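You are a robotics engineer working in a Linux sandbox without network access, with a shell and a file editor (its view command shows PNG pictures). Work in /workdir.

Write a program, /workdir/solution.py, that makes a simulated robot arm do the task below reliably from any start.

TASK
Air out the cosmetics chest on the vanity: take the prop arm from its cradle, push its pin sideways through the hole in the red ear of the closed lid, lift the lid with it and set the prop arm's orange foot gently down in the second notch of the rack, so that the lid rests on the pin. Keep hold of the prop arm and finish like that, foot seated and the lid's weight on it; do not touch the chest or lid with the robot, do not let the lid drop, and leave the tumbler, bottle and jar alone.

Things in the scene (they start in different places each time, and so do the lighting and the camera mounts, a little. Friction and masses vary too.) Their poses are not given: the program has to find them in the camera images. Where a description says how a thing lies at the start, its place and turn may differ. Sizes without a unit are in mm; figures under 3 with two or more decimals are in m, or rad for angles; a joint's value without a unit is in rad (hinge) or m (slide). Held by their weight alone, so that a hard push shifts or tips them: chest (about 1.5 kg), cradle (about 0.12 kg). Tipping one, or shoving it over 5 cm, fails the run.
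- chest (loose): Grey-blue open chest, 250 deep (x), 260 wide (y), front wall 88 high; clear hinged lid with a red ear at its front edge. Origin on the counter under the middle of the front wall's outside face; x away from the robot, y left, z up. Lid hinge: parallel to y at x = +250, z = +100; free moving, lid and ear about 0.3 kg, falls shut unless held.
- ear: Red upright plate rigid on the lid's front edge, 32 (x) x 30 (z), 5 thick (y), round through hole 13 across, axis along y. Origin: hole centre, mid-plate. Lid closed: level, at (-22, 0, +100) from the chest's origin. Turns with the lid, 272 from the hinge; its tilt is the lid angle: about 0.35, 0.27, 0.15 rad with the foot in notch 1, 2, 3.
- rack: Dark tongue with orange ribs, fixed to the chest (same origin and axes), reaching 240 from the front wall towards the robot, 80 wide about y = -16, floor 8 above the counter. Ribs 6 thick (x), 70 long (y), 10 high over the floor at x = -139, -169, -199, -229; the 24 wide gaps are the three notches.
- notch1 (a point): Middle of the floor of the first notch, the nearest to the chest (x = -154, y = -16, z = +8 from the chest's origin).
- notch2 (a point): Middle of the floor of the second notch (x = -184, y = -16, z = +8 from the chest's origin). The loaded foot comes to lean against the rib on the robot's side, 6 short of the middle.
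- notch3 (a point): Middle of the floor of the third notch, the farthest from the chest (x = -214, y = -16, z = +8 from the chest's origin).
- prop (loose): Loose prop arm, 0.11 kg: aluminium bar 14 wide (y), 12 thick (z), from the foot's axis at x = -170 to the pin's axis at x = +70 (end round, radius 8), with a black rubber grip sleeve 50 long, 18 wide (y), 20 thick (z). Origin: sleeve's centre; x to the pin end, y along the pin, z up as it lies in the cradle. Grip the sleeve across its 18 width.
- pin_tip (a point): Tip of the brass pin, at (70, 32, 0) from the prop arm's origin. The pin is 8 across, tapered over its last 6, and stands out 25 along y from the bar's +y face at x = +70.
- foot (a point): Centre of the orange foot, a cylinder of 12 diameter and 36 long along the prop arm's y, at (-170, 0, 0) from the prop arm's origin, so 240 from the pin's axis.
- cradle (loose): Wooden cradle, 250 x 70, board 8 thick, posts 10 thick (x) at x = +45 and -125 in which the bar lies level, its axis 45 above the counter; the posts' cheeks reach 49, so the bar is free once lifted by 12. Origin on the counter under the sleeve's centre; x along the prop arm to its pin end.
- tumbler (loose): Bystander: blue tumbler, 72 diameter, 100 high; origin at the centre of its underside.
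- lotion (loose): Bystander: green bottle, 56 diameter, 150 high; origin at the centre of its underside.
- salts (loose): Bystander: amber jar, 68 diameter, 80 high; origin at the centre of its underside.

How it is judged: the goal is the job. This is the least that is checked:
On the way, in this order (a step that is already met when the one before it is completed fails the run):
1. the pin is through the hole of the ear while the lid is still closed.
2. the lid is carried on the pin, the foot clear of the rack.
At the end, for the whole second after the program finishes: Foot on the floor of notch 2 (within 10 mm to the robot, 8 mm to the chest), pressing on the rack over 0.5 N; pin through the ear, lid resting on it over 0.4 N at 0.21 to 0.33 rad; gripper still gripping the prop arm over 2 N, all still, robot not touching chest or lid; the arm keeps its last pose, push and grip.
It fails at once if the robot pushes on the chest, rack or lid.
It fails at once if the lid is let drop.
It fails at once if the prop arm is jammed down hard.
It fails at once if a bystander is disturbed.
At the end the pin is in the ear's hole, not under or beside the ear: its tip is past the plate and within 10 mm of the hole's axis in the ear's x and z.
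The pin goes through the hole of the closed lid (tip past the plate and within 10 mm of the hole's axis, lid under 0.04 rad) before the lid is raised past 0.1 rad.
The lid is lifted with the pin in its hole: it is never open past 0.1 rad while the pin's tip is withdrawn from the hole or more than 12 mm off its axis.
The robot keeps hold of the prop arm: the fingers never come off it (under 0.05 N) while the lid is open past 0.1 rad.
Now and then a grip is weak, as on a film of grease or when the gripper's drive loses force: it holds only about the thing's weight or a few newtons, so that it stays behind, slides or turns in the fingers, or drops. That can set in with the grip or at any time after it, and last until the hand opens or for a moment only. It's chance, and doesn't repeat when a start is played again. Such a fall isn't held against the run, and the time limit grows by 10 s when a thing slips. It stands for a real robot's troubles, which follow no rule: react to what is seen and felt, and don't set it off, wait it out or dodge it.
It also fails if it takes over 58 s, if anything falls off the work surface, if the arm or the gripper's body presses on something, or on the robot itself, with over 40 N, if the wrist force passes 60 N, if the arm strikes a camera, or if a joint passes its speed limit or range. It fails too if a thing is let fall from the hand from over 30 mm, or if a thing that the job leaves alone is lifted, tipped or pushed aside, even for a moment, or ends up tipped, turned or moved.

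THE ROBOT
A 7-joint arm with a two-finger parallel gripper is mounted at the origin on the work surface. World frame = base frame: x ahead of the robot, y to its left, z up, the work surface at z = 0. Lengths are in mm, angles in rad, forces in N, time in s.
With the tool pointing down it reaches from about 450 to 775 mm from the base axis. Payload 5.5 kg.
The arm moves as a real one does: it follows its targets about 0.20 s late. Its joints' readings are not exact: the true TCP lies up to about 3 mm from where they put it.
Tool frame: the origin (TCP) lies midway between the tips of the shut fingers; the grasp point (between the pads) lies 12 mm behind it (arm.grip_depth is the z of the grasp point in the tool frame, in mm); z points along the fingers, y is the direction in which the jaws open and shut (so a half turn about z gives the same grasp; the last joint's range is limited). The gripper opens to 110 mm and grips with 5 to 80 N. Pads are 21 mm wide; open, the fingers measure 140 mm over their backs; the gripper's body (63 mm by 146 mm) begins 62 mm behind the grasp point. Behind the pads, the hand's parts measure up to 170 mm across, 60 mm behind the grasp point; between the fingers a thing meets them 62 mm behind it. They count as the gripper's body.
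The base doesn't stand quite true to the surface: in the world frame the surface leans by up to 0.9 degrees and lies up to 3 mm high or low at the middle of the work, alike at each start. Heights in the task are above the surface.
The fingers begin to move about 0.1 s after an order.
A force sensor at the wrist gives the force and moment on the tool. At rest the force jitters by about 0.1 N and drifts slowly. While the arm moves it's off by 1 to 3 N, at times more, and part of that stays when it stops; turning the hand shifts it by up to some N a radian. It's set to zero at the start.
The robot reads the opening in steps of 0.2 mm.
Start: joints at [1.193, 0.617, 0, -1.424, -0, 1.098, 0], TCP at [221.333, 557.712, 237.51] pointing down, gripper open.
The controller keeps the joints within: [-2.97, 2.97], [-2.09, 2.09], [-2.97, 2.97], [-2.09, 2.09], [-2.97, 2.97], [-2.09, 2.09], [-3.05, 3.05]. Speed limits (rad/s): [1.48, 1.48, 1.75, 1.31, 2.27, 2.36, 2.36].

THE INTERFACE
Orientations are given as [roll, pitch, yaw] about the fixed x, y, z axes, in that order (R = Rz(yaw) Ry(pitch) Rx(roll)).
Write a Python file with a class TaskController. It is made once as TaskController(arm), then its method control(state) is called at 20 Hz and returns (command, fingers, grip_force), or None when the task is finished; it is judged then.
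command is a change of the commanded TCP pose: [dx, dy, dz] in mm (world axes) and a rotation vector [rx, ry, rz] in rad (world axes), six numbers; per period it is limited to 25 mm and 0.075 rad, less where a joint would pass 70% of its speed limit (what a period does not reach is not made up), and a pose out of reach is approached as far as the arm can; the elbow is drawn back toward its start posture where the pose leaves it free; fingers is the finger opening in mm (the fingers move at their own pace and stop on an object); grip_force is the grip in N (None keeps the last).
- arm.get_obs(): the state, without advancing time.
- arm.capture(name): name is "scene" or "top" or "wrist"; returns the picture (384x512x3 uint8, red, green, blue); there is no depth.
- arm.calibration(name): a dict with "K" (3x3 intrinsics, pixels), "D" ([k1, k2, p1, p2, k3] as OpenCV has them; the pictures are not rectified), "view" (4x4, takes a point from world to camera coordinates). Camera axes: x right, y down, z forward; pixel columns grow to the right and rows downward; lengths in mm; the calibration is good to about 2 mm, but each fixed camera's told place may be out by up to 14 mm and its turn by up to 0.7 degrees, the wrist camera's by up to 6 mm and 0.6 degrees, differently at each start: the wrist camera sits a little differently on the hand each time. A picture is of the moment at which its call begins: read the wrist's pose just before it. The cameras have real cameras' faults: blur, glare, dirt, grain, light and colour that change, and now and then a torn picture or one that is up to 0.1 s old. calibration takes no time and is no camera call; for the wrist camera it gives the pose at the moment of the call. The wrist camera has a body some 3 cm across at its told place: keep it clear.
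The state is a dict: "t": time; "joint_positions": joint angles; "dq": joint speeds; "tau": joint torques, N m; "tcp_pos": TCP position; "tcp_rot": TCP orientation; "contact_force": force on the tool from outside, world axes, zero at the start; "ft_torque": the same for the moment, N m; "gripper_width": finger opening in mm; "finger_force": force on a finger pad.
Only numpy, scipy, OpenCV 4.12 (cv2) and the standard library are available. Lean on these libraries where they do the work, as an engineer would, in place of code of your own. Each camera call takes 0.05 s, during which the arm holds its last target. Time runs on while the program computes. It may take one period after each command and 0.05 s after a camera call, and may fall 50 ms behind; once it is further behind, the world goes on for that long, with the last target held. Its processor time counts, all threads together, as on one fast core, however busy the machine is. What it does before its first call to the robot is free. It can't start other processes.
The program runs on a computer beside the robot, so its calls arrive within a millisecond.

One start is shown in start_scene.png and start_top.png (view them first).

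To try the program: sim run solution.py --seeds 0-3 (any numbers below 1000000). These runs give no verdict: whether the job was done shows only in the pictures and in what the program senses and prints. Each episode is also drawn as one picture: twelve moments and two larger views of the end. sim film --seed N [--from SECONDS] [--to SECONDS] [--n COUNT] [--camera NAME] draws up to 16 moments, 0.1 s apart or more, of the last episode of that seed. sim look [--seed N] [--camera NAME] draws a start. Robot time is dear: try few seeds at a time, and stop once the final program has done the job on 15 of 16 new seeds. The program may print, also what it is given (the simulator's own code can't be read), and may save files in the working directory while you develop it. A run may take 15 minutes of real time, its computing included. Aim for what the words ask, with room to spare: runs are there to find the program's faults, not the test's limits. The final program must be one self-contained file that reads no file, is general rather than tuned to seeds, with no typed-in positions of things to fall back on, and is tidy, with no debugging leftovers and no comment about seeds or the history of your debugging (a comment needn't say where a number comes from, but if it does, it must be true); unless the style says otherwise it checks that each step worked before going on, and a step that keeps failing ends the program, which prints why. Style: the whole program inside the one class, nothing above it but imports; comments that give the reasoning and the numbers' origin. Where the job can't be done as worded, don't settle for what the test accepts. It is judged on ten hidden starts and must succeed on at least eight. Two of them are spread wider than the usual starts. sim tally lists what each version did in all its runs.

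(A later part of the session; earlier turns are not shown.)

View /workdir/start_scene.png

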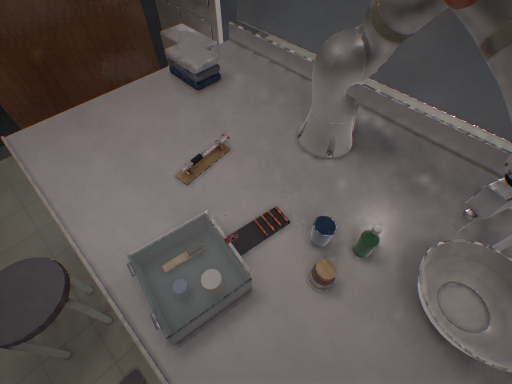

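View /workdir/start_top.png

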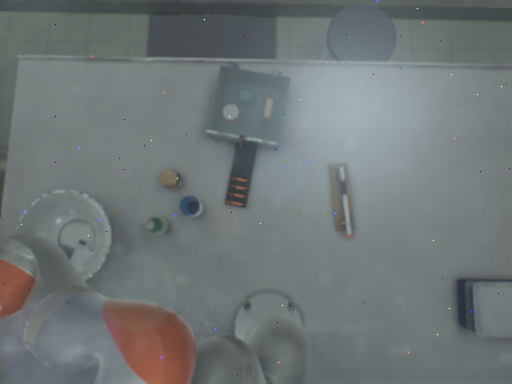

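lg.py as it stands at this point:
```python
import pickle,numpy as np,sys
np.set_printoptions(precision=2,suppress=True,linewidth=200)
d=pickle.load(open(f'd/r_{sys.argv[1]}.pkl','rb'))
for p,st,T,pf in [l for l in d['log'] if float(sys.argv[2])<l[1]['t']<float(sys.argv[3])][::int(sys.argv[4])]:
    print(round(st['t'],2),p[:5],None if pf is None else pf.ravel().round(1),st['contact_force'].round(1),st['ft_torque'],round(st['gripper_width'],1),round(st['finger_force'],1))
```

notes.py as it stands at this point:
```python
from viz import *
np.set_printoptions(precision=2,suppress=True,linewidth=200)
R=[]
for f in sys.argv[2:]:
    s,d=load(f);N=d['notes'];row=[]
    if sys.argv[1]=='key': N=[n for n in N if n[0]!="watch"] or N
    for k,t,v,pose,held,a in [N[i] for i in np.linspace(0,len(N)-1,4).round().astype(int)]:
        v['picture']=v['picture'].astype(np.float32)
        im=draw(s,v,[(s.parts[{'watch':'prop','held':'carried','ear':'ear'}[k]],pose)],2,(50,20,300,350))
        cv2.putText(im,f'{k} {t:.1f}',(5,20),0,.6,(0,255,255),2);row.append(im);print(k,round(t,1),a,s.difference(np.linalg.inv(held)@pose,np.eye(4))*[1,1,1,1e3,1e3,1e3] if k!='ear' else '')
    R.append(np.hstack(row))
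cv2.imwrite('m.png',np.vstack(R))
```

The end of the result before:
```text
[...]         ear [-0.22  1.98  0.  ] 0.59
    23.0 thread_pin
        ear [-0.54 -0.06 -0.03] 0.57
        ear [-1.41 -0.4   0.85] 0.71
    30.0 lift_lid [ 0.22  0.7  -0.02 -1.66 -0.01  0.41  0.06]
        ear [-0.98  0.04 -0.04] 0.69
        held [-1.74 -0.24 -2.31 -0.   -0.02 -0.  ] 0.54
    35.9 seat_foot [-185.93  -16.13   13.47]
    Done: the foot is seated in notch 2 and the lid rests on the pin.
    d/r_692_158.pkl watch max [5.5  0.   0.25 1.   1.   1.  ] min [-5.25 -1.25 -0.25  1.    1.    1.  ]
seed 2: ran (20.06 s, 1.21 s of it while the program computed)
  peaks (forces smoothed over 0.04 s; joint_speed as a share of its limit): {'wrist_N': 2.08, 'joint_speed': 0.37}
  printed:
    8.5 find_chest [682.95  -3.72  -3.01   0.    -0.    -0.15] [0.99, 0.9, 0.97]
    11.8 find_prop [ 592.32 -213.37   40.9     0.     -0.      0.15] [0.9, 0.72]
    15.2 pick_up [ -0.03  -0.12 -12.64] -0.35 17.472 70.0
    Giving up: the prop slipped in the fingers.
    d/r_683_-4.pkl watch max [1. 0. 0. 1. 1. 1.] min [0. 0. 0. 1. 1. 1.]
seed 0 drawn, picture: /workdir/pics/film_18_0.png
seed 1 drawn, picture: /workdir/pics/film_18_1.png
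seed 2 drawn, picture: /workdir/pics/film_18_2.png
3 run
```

```bash
cd /workdir; sed -i 's/(50,20,300,350)/(20,20,270,350)/' notes.py; python3 notes.py key d/r_695_117.pkl d/r_692_158.pkl >/dev/null; python3 lg.py 692_158 21 33 4;python3 lg.py 692_158 33 36 2; python3 lg.py 683_-4 16 19 5
```

View /workdir/m.png

View /workdir/pics/film_18_1.png

```text
21.03 threa [ -22.   -40.6   99.9 -260.8  -40.5   75.9] [-0.9 -0.2 -1. ] [ 0.07 -0.46  0.01] 17.5 70.0
21.23 threa [ -22.   -38.4   99.9 -260.8  -38.4   75.9] [-1.1 -0.2 -1.1] [ 0.07 -0.45 -0.  ] 17.5 70.0
21.43 threa [ -22.   -35.6   99.9 -260.8  -35.6   75.9] [-0.9 -0.1 -0.8] [ 0.08 -0.44  0.01] 17.5 70.0
21.63 threa [ -22.   -32.4   99.9 -260.8  -32.3   75.9] [-0.8 -0.3 -0.9] [ 0.08 -0.46  0.01] 17.5 70.0
21.83 threa [ -22.   -28.9   99.9 -260.8  -28.9   75.9] [-0.8 -0.1 -0.6] [ 0.09 -0.45  0.  ] 17.5 70.0
22.03 threa [ -22.   -25.4   99.9 -260.8  -25.4   75.9] [-1.  -0.  -1.2] [ 0.08 -0.45  0.  ] 17.5 70.0
22.23 threa [ -22.   -22.2   99.9 -260.8  -22.2   75.9] [-0.7 -0.1 -0.9] [ 0.09 -0.45  0.01] 17.5 70.0
22.43 threa [ -22.   -19.5   99.9 -260.8  -19.5   75.9] [-0.9 -0.1 -0.9] [ 0.08 -0.44 -0.01] 17.5 70.0
22.63 threa [ -22.   -17.4   99.9 -260.8  -17.4   75.9] [-1.1 -0.1 -0.8] [ 0.08 -0.44  0.  ] 17.5 70.0
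22.83 threa [ -22.   -16.4   99.9 -260.8  -16.4   75.9] [-0.9  0.  -0.9] [ 0.08 -0.45  0.01] 17.5 70.0
23.03 lift_ [ -22.   -16.2   99.9 -260.8  -16.1   75.9] [-0.9  0.  -0.9] [ 0.08 -0.44 -0.  ] 17.5 70.0
23.23 lift_ [ -22.   -16.1   99.9 -260.8  -16.1   75.9] [-0.9  0.  -0.8] [ 0.08 -0.45 -0.  ] 17.5 70.0
23.43 lift_ [ -22.   -16.1  100.  -260.8  -16.1   76.1] [-1.   0.1 -0.8] [ 0.07 -0.45  0.  ] 17.5 70.0
23.63 lift_ [ -22.   -16.1  100.4 -260.8  -16.1   76.4] [-1. -0. -1.] [ 0.08 -0.44 -0.  ] 17.5 70.0
23.83 lift_ [ -22.   -16.1  100.9 -260.8  -16.1   76.9] [-0.8 -0.2 -0.9] [ 0.07 -0.46  0.  ] 17.5 70.0
24.03 lift_ [ -22.   -16.1  101.5 -260.8  -16.1   77.6] [-0.7  0.  -1. ] [ 0.07 -0.44  0.01] 17.5 70.0
24.23 lift_ [ -22.   -16.1  102.3 -260.8  -16.1   78.3] [-1.  -0.  -0.9] [ 0.09 -0.45  0.  ] 17.5 70.0
24.43 lift_ [ -22.   -16.1  103.  -260.8  -16.1   79.1] [-1.  -0.  -2.1] [ 0.05 -0.43  0.  ] 17.5 70.0
24.63 lift_ [ -22.   -16.1  103.7 -260.8  -16.1   79.8] [-0.6  0.1 -3. ] [ 0.07 -0.47 -0.  ] 17.5 70.0
24.83 lift_ [ -22.   -16.1  104.5 -260.8  -16.1   80.6] [-0.6  0.1 -3. ] [ 0.05 -0.48  0.01] 17.5 70.0
25.03 lift_ [ -21.9  -16.1  105.2 -260.7  -16.1   81.3] [-0.4  0.  -3. ] [ 0.06 -0.49  0.  ] 17.5 70.0
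25.23 lift_ [ -21.9  -16.1  105.8 -260.7  -16.1   81.9] [-0.5  0.  -2.8] [ 0.06 -0.47 -0.  ] 17.5 70.0
25.43 lift_ [ -21.9  -16.1  106.3 -260.7  -16.1   82.3] [-0.4  0.1 -2.7] [ 0.05 -0.48  0.  ] 17.5 70.0
25.63 lift_ [ -21.9  -16.1  106.5 -260.7  -16.1   82.6] [-0.5  0.  -2.8] [ 0.05 -0.48  0.  ] 17.5 70.0
25.83 lift_ [ -21.9  -16.1  106.6 -260.7  -16.1   82.6] [-0.4  0.  -2.8] [ 0.06 -0.49 -0.01] 17.5 70.0
26.03 lift_ [ -21.9  -16.1  106.7 -260.7  -16.1   82.5] [-0.   0.1 -2.9] [ 0.07 -0.55 -0.01] 17.5 70.0
26.28 lift_ [ -21.8  -16.1  109.5 -259.7  -16.1   78.1] [-0.6  0.1 -2.9] [ 0.1  -0.4   0.02] 17.5 70.0
26.48 lift_ [ -21.6  -16.1  112.9 -258.3  -16.1   73.1] [-0.8  0.3 -3.3] [ 0.07 -0.34 -0.  ] 17.5 70.0
26.73 lift_ [ -21.5  -16.1  115.8 -256.9  -16.1   69.1] [-0.9 -0.  -2.8] [ 0.03 -0.29  0.  ] 17.5 70.0
26.93 lift_ [ -21.5  -16.1  116.1 -256.7  -16.1   68.5] [-0.6  0.  -2.9] [ 0.04 -0.29  0.  ] 17.5 70.0
27.28 lift_ [ -21.5  -16.1  116.3 -256.7  -16.1   68.3] [-0.7  0.  -3.1] [ 0.03 -0.28 -0.01] 17.5 70.0
27.53 lift_ [ -21.3  -16.1  119.  -255.6  -16.1   66.8] [-0.7  0.  -2.9] [ 0.04 -0.22  0.01] 17.5 70.0
27.73 lift_ [ -20.8  -16.1  124.9 -252.8  -16.1   63.4] [-0.9  0.1 -3.3] [ 0.02 -0.17  0.02] 17.5 70.0
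27.98 lift_ [ -20.2  -16.1  130.9 -249.4  -16.1   60.1] [-0.7 -0.  -3.3] [-0.   -0.05 -0.  ] 17.5 70.0
28.23 lift_ [ -18.8  -16.1  140.8 -242.9  -16.1   54.9] [-0.8 -0.1 -3.1] [-0.03  0.09  0.01] 17.5 70.0
28.43 lift_ [ -16.9  -16.1  151.6 -234.1  -16.1   49.4] [-1.2 -0.3 -3.5] [-0.05  0.22  0.02] 17.5 70.0
28.68 lift_ [ -15.2  -16.1  159.7 -226.4  -16.1   45.7] [-1.3  0.2 -3.4] [-0.07  0.38  0.01] 17.5 70.0
28.93 lift_ [ -12.6  -16.1  170.4 -214.9  -16.1   41.2] [-1.7 -0.1 -3.1] [-0.1   0.53  0.01] 17.5 70.0
29.13 lift_ [ -10.   -16.1  179.5 -203.6  -16.1   37.7] [-1.5 -0.1 -3.2] [-0.11  0.64  0.02] 17.5 70.0
29.38 lift_ [  -8.3  -16.1  185.1 -196.3  -16.1   35.9] [-1.8  0.2 -3.3] [-0.14  0.75  0.01] 17.5 70.0
29.63 lift_ [  -6.6  -16.1  190.2 -189.1  -16.1   34.4] [-1.5 -0.3 -3.3] [-0.16  0.82  0.03] 17.5 70.0
29.83 lift_ [  -6.   -16.1  191.8 -186.8  -16.1   33.9] [-1.8 -0.2 -3.3] [-0.16  0.84  0.02] 17.5 70.0
30.18 seat_ [  -5.9  -16.1  192.2 -186.2  -16.1   33.8] [-1.9 -0.1 -3.5] [-0.16  0.84  0.03] 17.5 70.0
30.38 seat_ [  -5.9  -16.1  192.2 -186.2  -16.1   33.8] [-1.8 -0.2 -3.2] [-0.17  0.84  0.02] 17.5 70.0
30.58 seat_ [  -6.   -16.1  191.8 -186.2  -16.1   33.2] [-1.6 -0.1 -3. ] [-0.16  0.83  0.01] 17.5 70.0
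30.78 seat_ [  -6.6  -16.1  190.4 -186.2  -16.1   31.2] [-2.1 -0.  -3. ] [-0.14  0.84  0.03] 17.5 70.0
30.98 seat_ [  -7.1  -16.1  188.7 -186.2  -16.1   28.9] [-1.6 -0.2 -3.2] [-0.14  0.85  0.04] 17.5 70.0
31.18 seat_ [  -7.7  -16.1  187.  -186.2  -16.1   26.5] [-1.8  0.2 -3.1] [-0.12  0.85  0.05] 17.5 70.0
31.38 seat_ [  -8.3  -16.1  185.2 -186.2  -16.1   24.1] [-2.  0. -3.] [-0.13  0.86  0.06] 17.5 70.0
31.58 seat_ [  -8.9  -16.1  183.4 -186.2  -16.1   21.7] [-1.9  0.2 -3.2] [-0.12  0.87  0.07] 17.5 70.0
31.78 seat_ [  -9.3  -16.1  182.2 -186.2  -16.1   20. ] [-2.   0.3 -3.1] [-0.12  0.9   0.07] 17.5 70.0
31.98 seat_ [  -9.5  -16.1  181.6 -186.2  -16.1   19.2] [-2.   0.3 -3.2] [-0.11  0.89  0.06] 17.5 70.0
32.18 seat_ [  -9.6  -16.1  181.1 -186.2  -16.1   18.6] [-2.1  0.3 -3.1] [-0.12  0.9   0.07] 17.5 70.0
32.38 seat_ [  -9.8  -16.1  180.7 -186.2  -16.1   18. ] [-2.   0.3 -3.1] [-0.12  0.9   0.07] 17.5 70.0
32.58 seat_ [  -9.9  -16.1  180.2 -186.2  -16.1   17.4] [-2.1  0.3 -3.1] [-0.11  0.89  0.07] 17.5 70.0
32.78 seat_ [ -10.1  -16.1  179.8 -186.2  -16.1   16.8] [-2.2  0.3 -2.9] [-0.13  0.91  0.08] 17.5 70.0
32.98 seat_ [ -10.2  -16.1  179.3 -186.2  -16.1   16.2] [-2.1  0.2 -2.8] [-0.12  0.9   0.08] 17.5 70.0
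33.03 seat_ [ -10.2  -16.1  179.2 -186.2  -16.1   16. ] [-2.2  0.2 -2.9] [-0.12  0.9   0.08] 17.5 70.0
33.13 seat_ [ -10.3  -16.1  179.  -186.2  -16.    15.7] [-2.2  0.1 -3. ] [-0.12  0.9   0.08] 17.5 70.0
33.23 seat_ [ -10.4  -16.1  178.8 -186.2  -16.1   15.4] [-2.1  0.1 -3. ] [-0.12  0.91  0.08] 17.5 70.0
33.33 seat_ [ -10.4  -16.1  178.5 -186.2  -16.1   15.1] [-2.1  0.2 -2.9] [-0.11  0.91  0.07] 17.5 70.0
33.43 seat_ [ -10.5  -16.1  178.3 -186.2  -16.1   14.8] [-2.2  0.3 -3. ] [-0.11  0.91  0.07] 17.5 70.0
33.53 seat_ [ -10.6  -16.1  178.1 -186.2  -16.1   14.5] [-2.3  0.3 -3.2] [-0.11  0.92  0.08] 17.5 70.0
33.63 seat_ [ -10.7  -16.1  177.9 -186.2  -16.1   14.2] [-2.2  0.1 -2.9] [-0.11  0.91  0.08] 17.5 70.0
33.73 seat_ [ -10.7  -16.1  177.6 -186.2  -16.1   13.9] [-2.3  0.2 -2.6] [-0.12  0.89  0.07] 17.5 70.0
33.83 seat_ [ -10.7  -16.1  177.5 -186.1  -16.1   13.7] [-1.4 -0.  -1.1] [-0.14  0.73  0.04] 17.5 70.0
33.93 seat_ [ -10.7  -16.1  177.4 -185.9  -16.1   13.4] [-1.1 -0.1  0.6] [-0.12  0.59  0.04] 17.5 70.0
34.03 seat_ [ -10.7  -16.1  177.4 -185.9  -16.1   13.4] [-1.   0.1  0.4] [-0.09  0.6   0.06] 17.5 70.0
34.13 seat_ [ -10.6  -16.1  177.4 -185.9  -16.1   13.4] [-1.   0.5 -0.1] [-0.04  0.64  0.07] 17.5 70.0
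34.23 seat_ [ -10.6  -16.2  177.4 -185.9  -16.1   13.5] [-1.   0.3 -0.4] [-0.07  0.64  0.06] 17.5 70.0
34.33 seat_ [ -10.6  -16.2  177.4 -185.9  -16.2   13.5] [-0.8 -0.1 -0.5] [-0.17  0.61  0.03] 17.5 70.0
34.43 seat_ [ -10.6  -16.2  177.4 -185.9  -16.2   13.5] [-0.7 -0.1 -0.5] [-0.16  0.61  0.04] 17.5 70.0
34.53 seat_ [ -10.6  -16.2  177.4 -185.9  -16.2   13.5] [-0.7 -0.1 -0.5] [-0.16  0.61  0.02] 17.5 70.0
34.63 seat_ [ -10.6  -16.2  177.4 -185.9  -16.2   13.5] [-0.9 -0.1 -0.4] [-0.16  0.61  0.03] 17.5 70.0
34.73 seat_ [ -10.6  -16.2  177.4 -185.9  -16.2   13.5] [-0.8 -0.1 -0.5] [-0.16  0.61  0.03] 17.5 70.0
34.83 seat_ [ -10.6  -16.2  177.4 -185.9  -16.2   13.5] [-0.8 -0.1 -0.5] [-0.15  0.61  0.04] 17.5 70.0
34.93 seat_ [ -10.6  -16.2  177.4 -185.9  -16.2   13.5] [-0.8 -0.1 -0.5] [-0.15  0.61  0.04] 17.5 70.0
35.03 seat_ [ -10.6  -16.2  177.4 -185.9  -16.2   13.5] [-0.9 -0.  -0.5] [-0.14  0.61  0.04] 17.5 70.0
35.13 seat_ [ -10.6  -16.2  177.4 -185.9  -16.1   13.5] [-0.8  0.  -0.6] [-0.14  0.63  0.04] 17.5 70.0
35.23 seat_ [ -10.6  -16.2  177.4 -185.9  -16.1   13.5] [-0.8  0.1 -0.5] [-0.13  0.62  0.05] 17.5 70.0
35.33 seat_ [ -10.6  -16.2  177.4 -185.9  -16.1   13.5] [-0.9 -0.  -0.5] [-0.12  0.62  0.04] 17.5 70.0
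35.43 seat_ [ -10.6  -16.2  177.4 -185.9  -16.1   13.5] [-0.9  0.1 -0.5] [-0.12  0.62  0.05] 17.5 70.0
35.53 seat_ [ -10.6  -16.2  177.4 -185.9  -16.1   13.5] [-0.8 -0.  -0.5] [-0.12  0.61  0.04] 17.5 70.0
35.63 seat_ [ -10.6  -16.2  177.4 -185.9  -16.1   13.5] [-0.8  0.1 -0.5] [-0.13  0.63  0.05] 17.5 70.0
35.73 seat_ [ -10.6  -16.2  177.4 -185.9  -16.1   13.5] [-0.8  0.1 -0.5] [-0.11  0.62  0.05] 17.5 70.0
35.83 seat_ [ -10.6  -16.2  177.4 -185.9  -16.1   13.5] [-0.9  0.3 -0.5] [-0.1   0.63  0.05] 17.5 70.0
35.93 seat_ [ -10.6  -16.2  177.4 -185.9  -16.1   13.5] [-0.8  0.2 -0.5] [-0.11  0.63  0.06] 17.5 70.0
16.01 carry [   7.7 -200.    69.  -221.8 -270.3   68.7] [-0.3 -0.7 -1.2] [ 0.11 -0.63 -0.  ] 17.5 70.0
16.31 carry [   7.8 -200.    77.  -221.7 -270.3   76.7] [-0.2 -0.2 -0.8] [ 0.1  -0.63  0.  ] 17.5 70.0
16.61 carry [   7.7 -200.    78.2 -221.8 -270.2   78. ] [-0.2 -0.2 -1.4] [ 0.1  -0.63  0.  ] 17.5 70.0
16.86 carry [  -3.  -200.    78.2 -232.4 -270.3   77.9] [ 0.6 -0.8 -1.1] [ 0.09 -0.69  0.02] 17.5 70.0
17.16 carry [ -23.9 -200.1   78.3 -253.4 -270.3   78. ] [-1.3 -0.3 -0.9] [ 0.1  -0.62 -0.  ] 17.5 70.0
17.46 carry [ -37.2 -200.1   78.3 -266.7 -270.3   78.1] [-0.5 -0.3 -1.7] [ 0.1  -0.62  0.  ] 17.5 70.0
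17.71 carry [ -35.1 -200.    78.3 -264.6 -270.3   78. ] [-0.1 -0.6 -1.4] [ 0.11 -0.64 -0.  ] 17.5 70.0
17.96 carry [ -34.9 -200.1   78.3 -264.4 -270.3   78.1] [-0.4 -0.4 -1.4] [ 0.11 -0.63 -0.01] 17.5 70.0
18.21 carry [ -34.9 -200.1   78.3 -264.4 -270.3   78.1] [-0.3 -0.4 -1.3] [ 0.1  -0.63  0.  ] 17.5 70.0
18.46 carry [ -34.9 -200.1   78.3 -264.4 -270.3   78.1] [-0.2 -0.4 -1.3] [ 0.1  -0.64  0.  ] 17.5 70.0
18.71 carry [ -34.9 -200.1   78.3 -264.4 -270.3   78.1] [-0.3 -0.3 -1.3] [ 0.1  -0.63  0.01] 17.5 70.0
```

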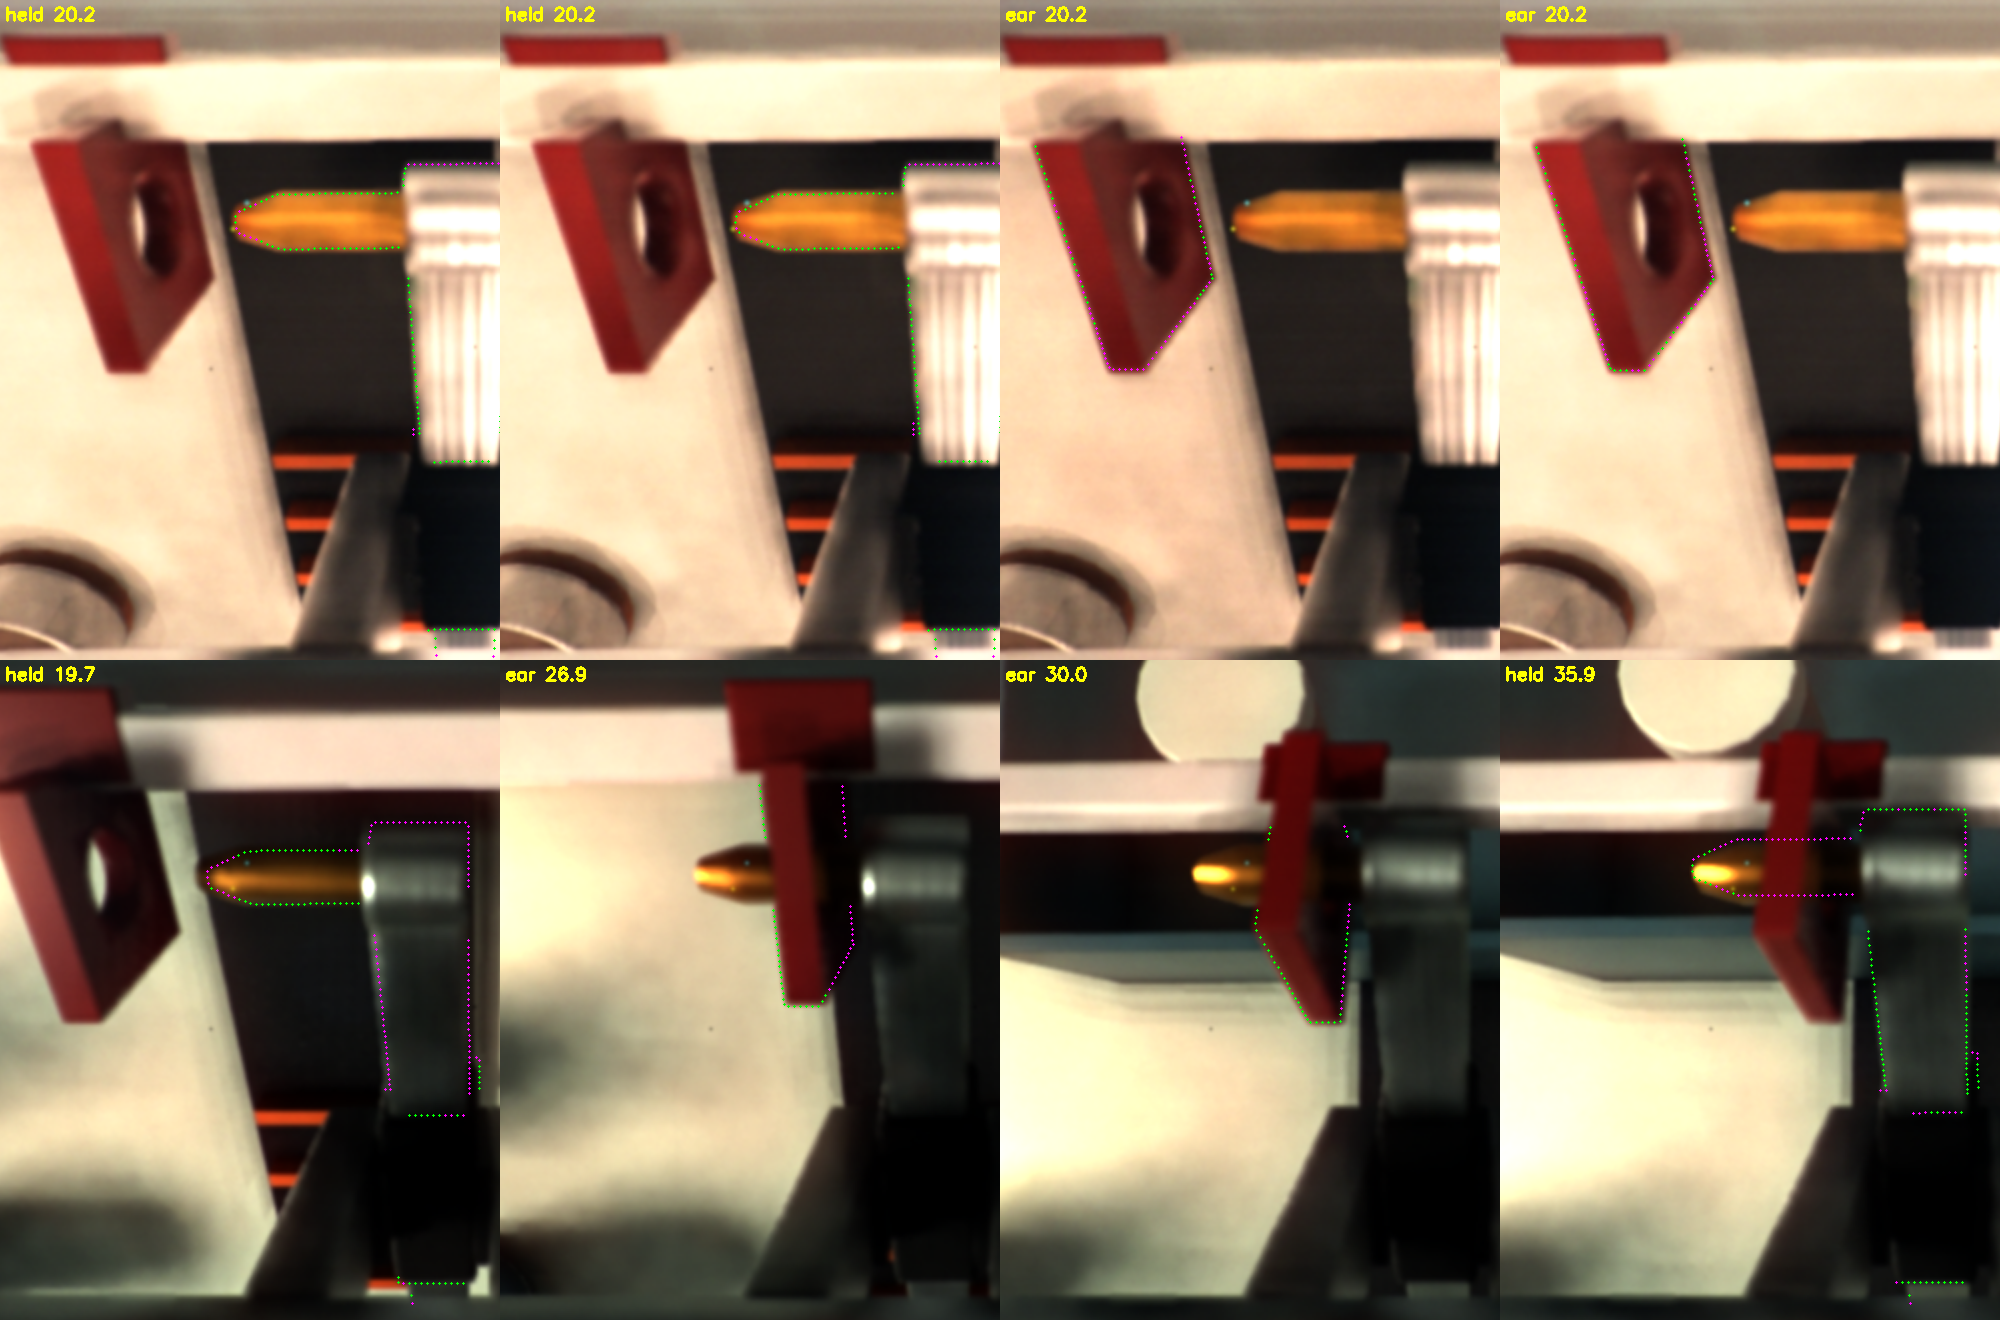

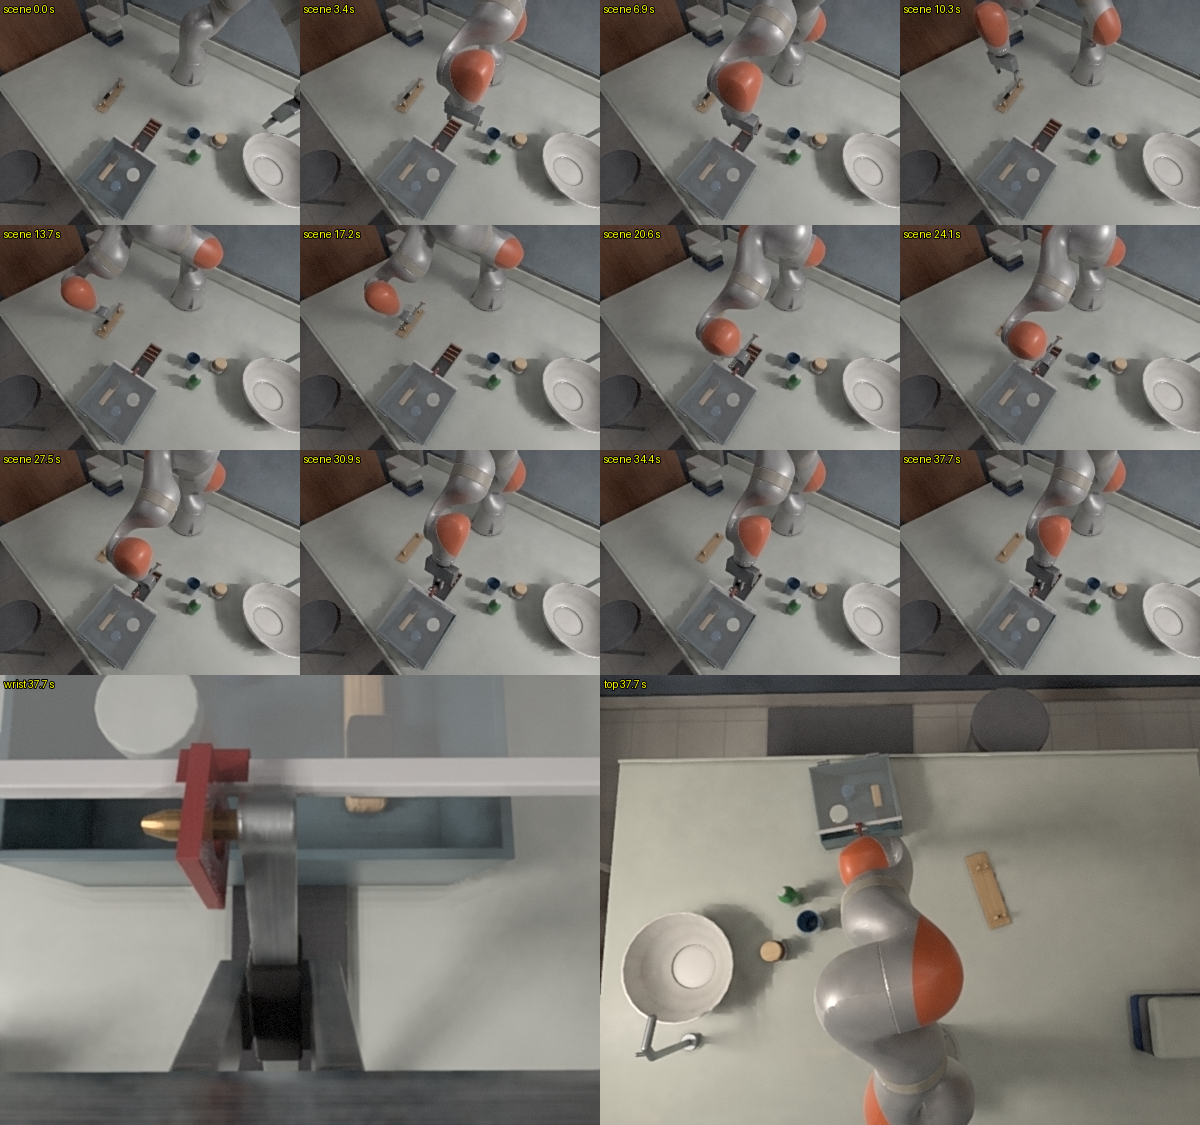

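```bash
cd /workdir; python3 lg.py 683_-4 16.9 17.7 1; python3 notes.py all d/r_683_-4.pkl | sed 's/np.float64//g'
```

```text
16.96 carry [  -7.1 -200.1   78.2 -236.6 -270.3   78. ] [-0.7  0.  -1.4] [ 0.1  -0.58 -0.01] 17.5 70.0
17.01 carry [ -10.8 -200.1   78.3 -240.3 -270.3   78. ] [ 0.8 -0.5 -1.4] [ 0.1  -0.66  0.  ] 17.5 70.0
17.06 carry [ -14.8 -200.    78.3 -244.3 -270.3   78. ] [ 0.6  0.1 -1.1] [ 0.1  -0.66  0.01] 17.5 70.0
17.11 carry [ -19.3 -200.1   78.3 -248.8 -270.3   78. ] [-0.   0.2 -1.4] [ 0.11 -0.65  0.01] 17.5 70.0
17.16 carry [ -23.9 -200.1   78.3 -253.4 -270.3   78. ] [-1.3 -0.3 -0.9] [ 0.1  -0.62 -0.  ] 17.5 70.0
17.21 carry [ -32.  -200.1   78.3 -261.5 -270.3   78.1] [-1.3  0.1 -1.7] [ 0.11 -0.59  0.  ] 17.5 70.0
17.31 carry [ -34.9 -200.1   78.3 -264.4 -270.3   78.1] [-1.2 -0.1 -0.7] [ 0.11 -0.5  -0.01] 17.9 13.4
17.36 carry [ -36.8 -200.    78.3 -266.3 -270.3   78.1] [-1.6  0.4 -1.2] [ 0.12 -0.53 -0.02] 17.5 70.0
17.41 carry [ -37.6 -200.1   78.3 -267.1 -270.3   78.1] [-1.9  0.1 -1.2] [ 0.11 -0.53 -0.01] 17.5 70.0
17.46 carry [ -37.2 -200.1   78.3 -266.7 -270.3   78.1] [-0.5 -0.3 -1.7] [ 0.1  -0.62  0.  ] 17.5 70.0
17.51 carry [ -36.5 -200.    78.3 -266.  -270.3   78.1] [ 0.  -0.4 -1.6] [ 0.1  -0.65 -0.  ] 17.5 70.0
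17.56 carry [ -35.9 -200.    78.3 -265.4 -270.3   78.1] [ 0.  -0.3 -1.3] [ 0.1  -0.64  0.  ] 17.5 70.0
17.61 carry [ -35.5 -200.    78.3 -265.  -270.3   78.1] [-0.  -0.4 -1.2] [ 0.1  -0.64  0.01] 17.5 70.0
17.66 carry [ -35.3 -200.    78.3 -264.8 -270.3   78. ] [-0.3 -0.4 -1.3] [ 0.1  -0.64  0.01] 17.5 70.0
watch 15.7 ((0.25), (0.0), (0.0), np.True_, np.True_, np.True_) [-0.  0.  0.  0. -0. -0.]
watch 16.0 ((0.0), (0.0), (0.0), np.True_, np.True_, np.True_) [-0.  0.  0.  0. -0. -0.]
watch 16.9 ((1.0), (0.0), (0.0), np.True_, np.True_, np.True_) [-0.  0.  0.  0. -0. -0.]
watch 17.2 ((0.25), (0.0), (0.0), np.True_, np.True_, np.True_) [-0.  0.  0.  0. -0. -0.]
```

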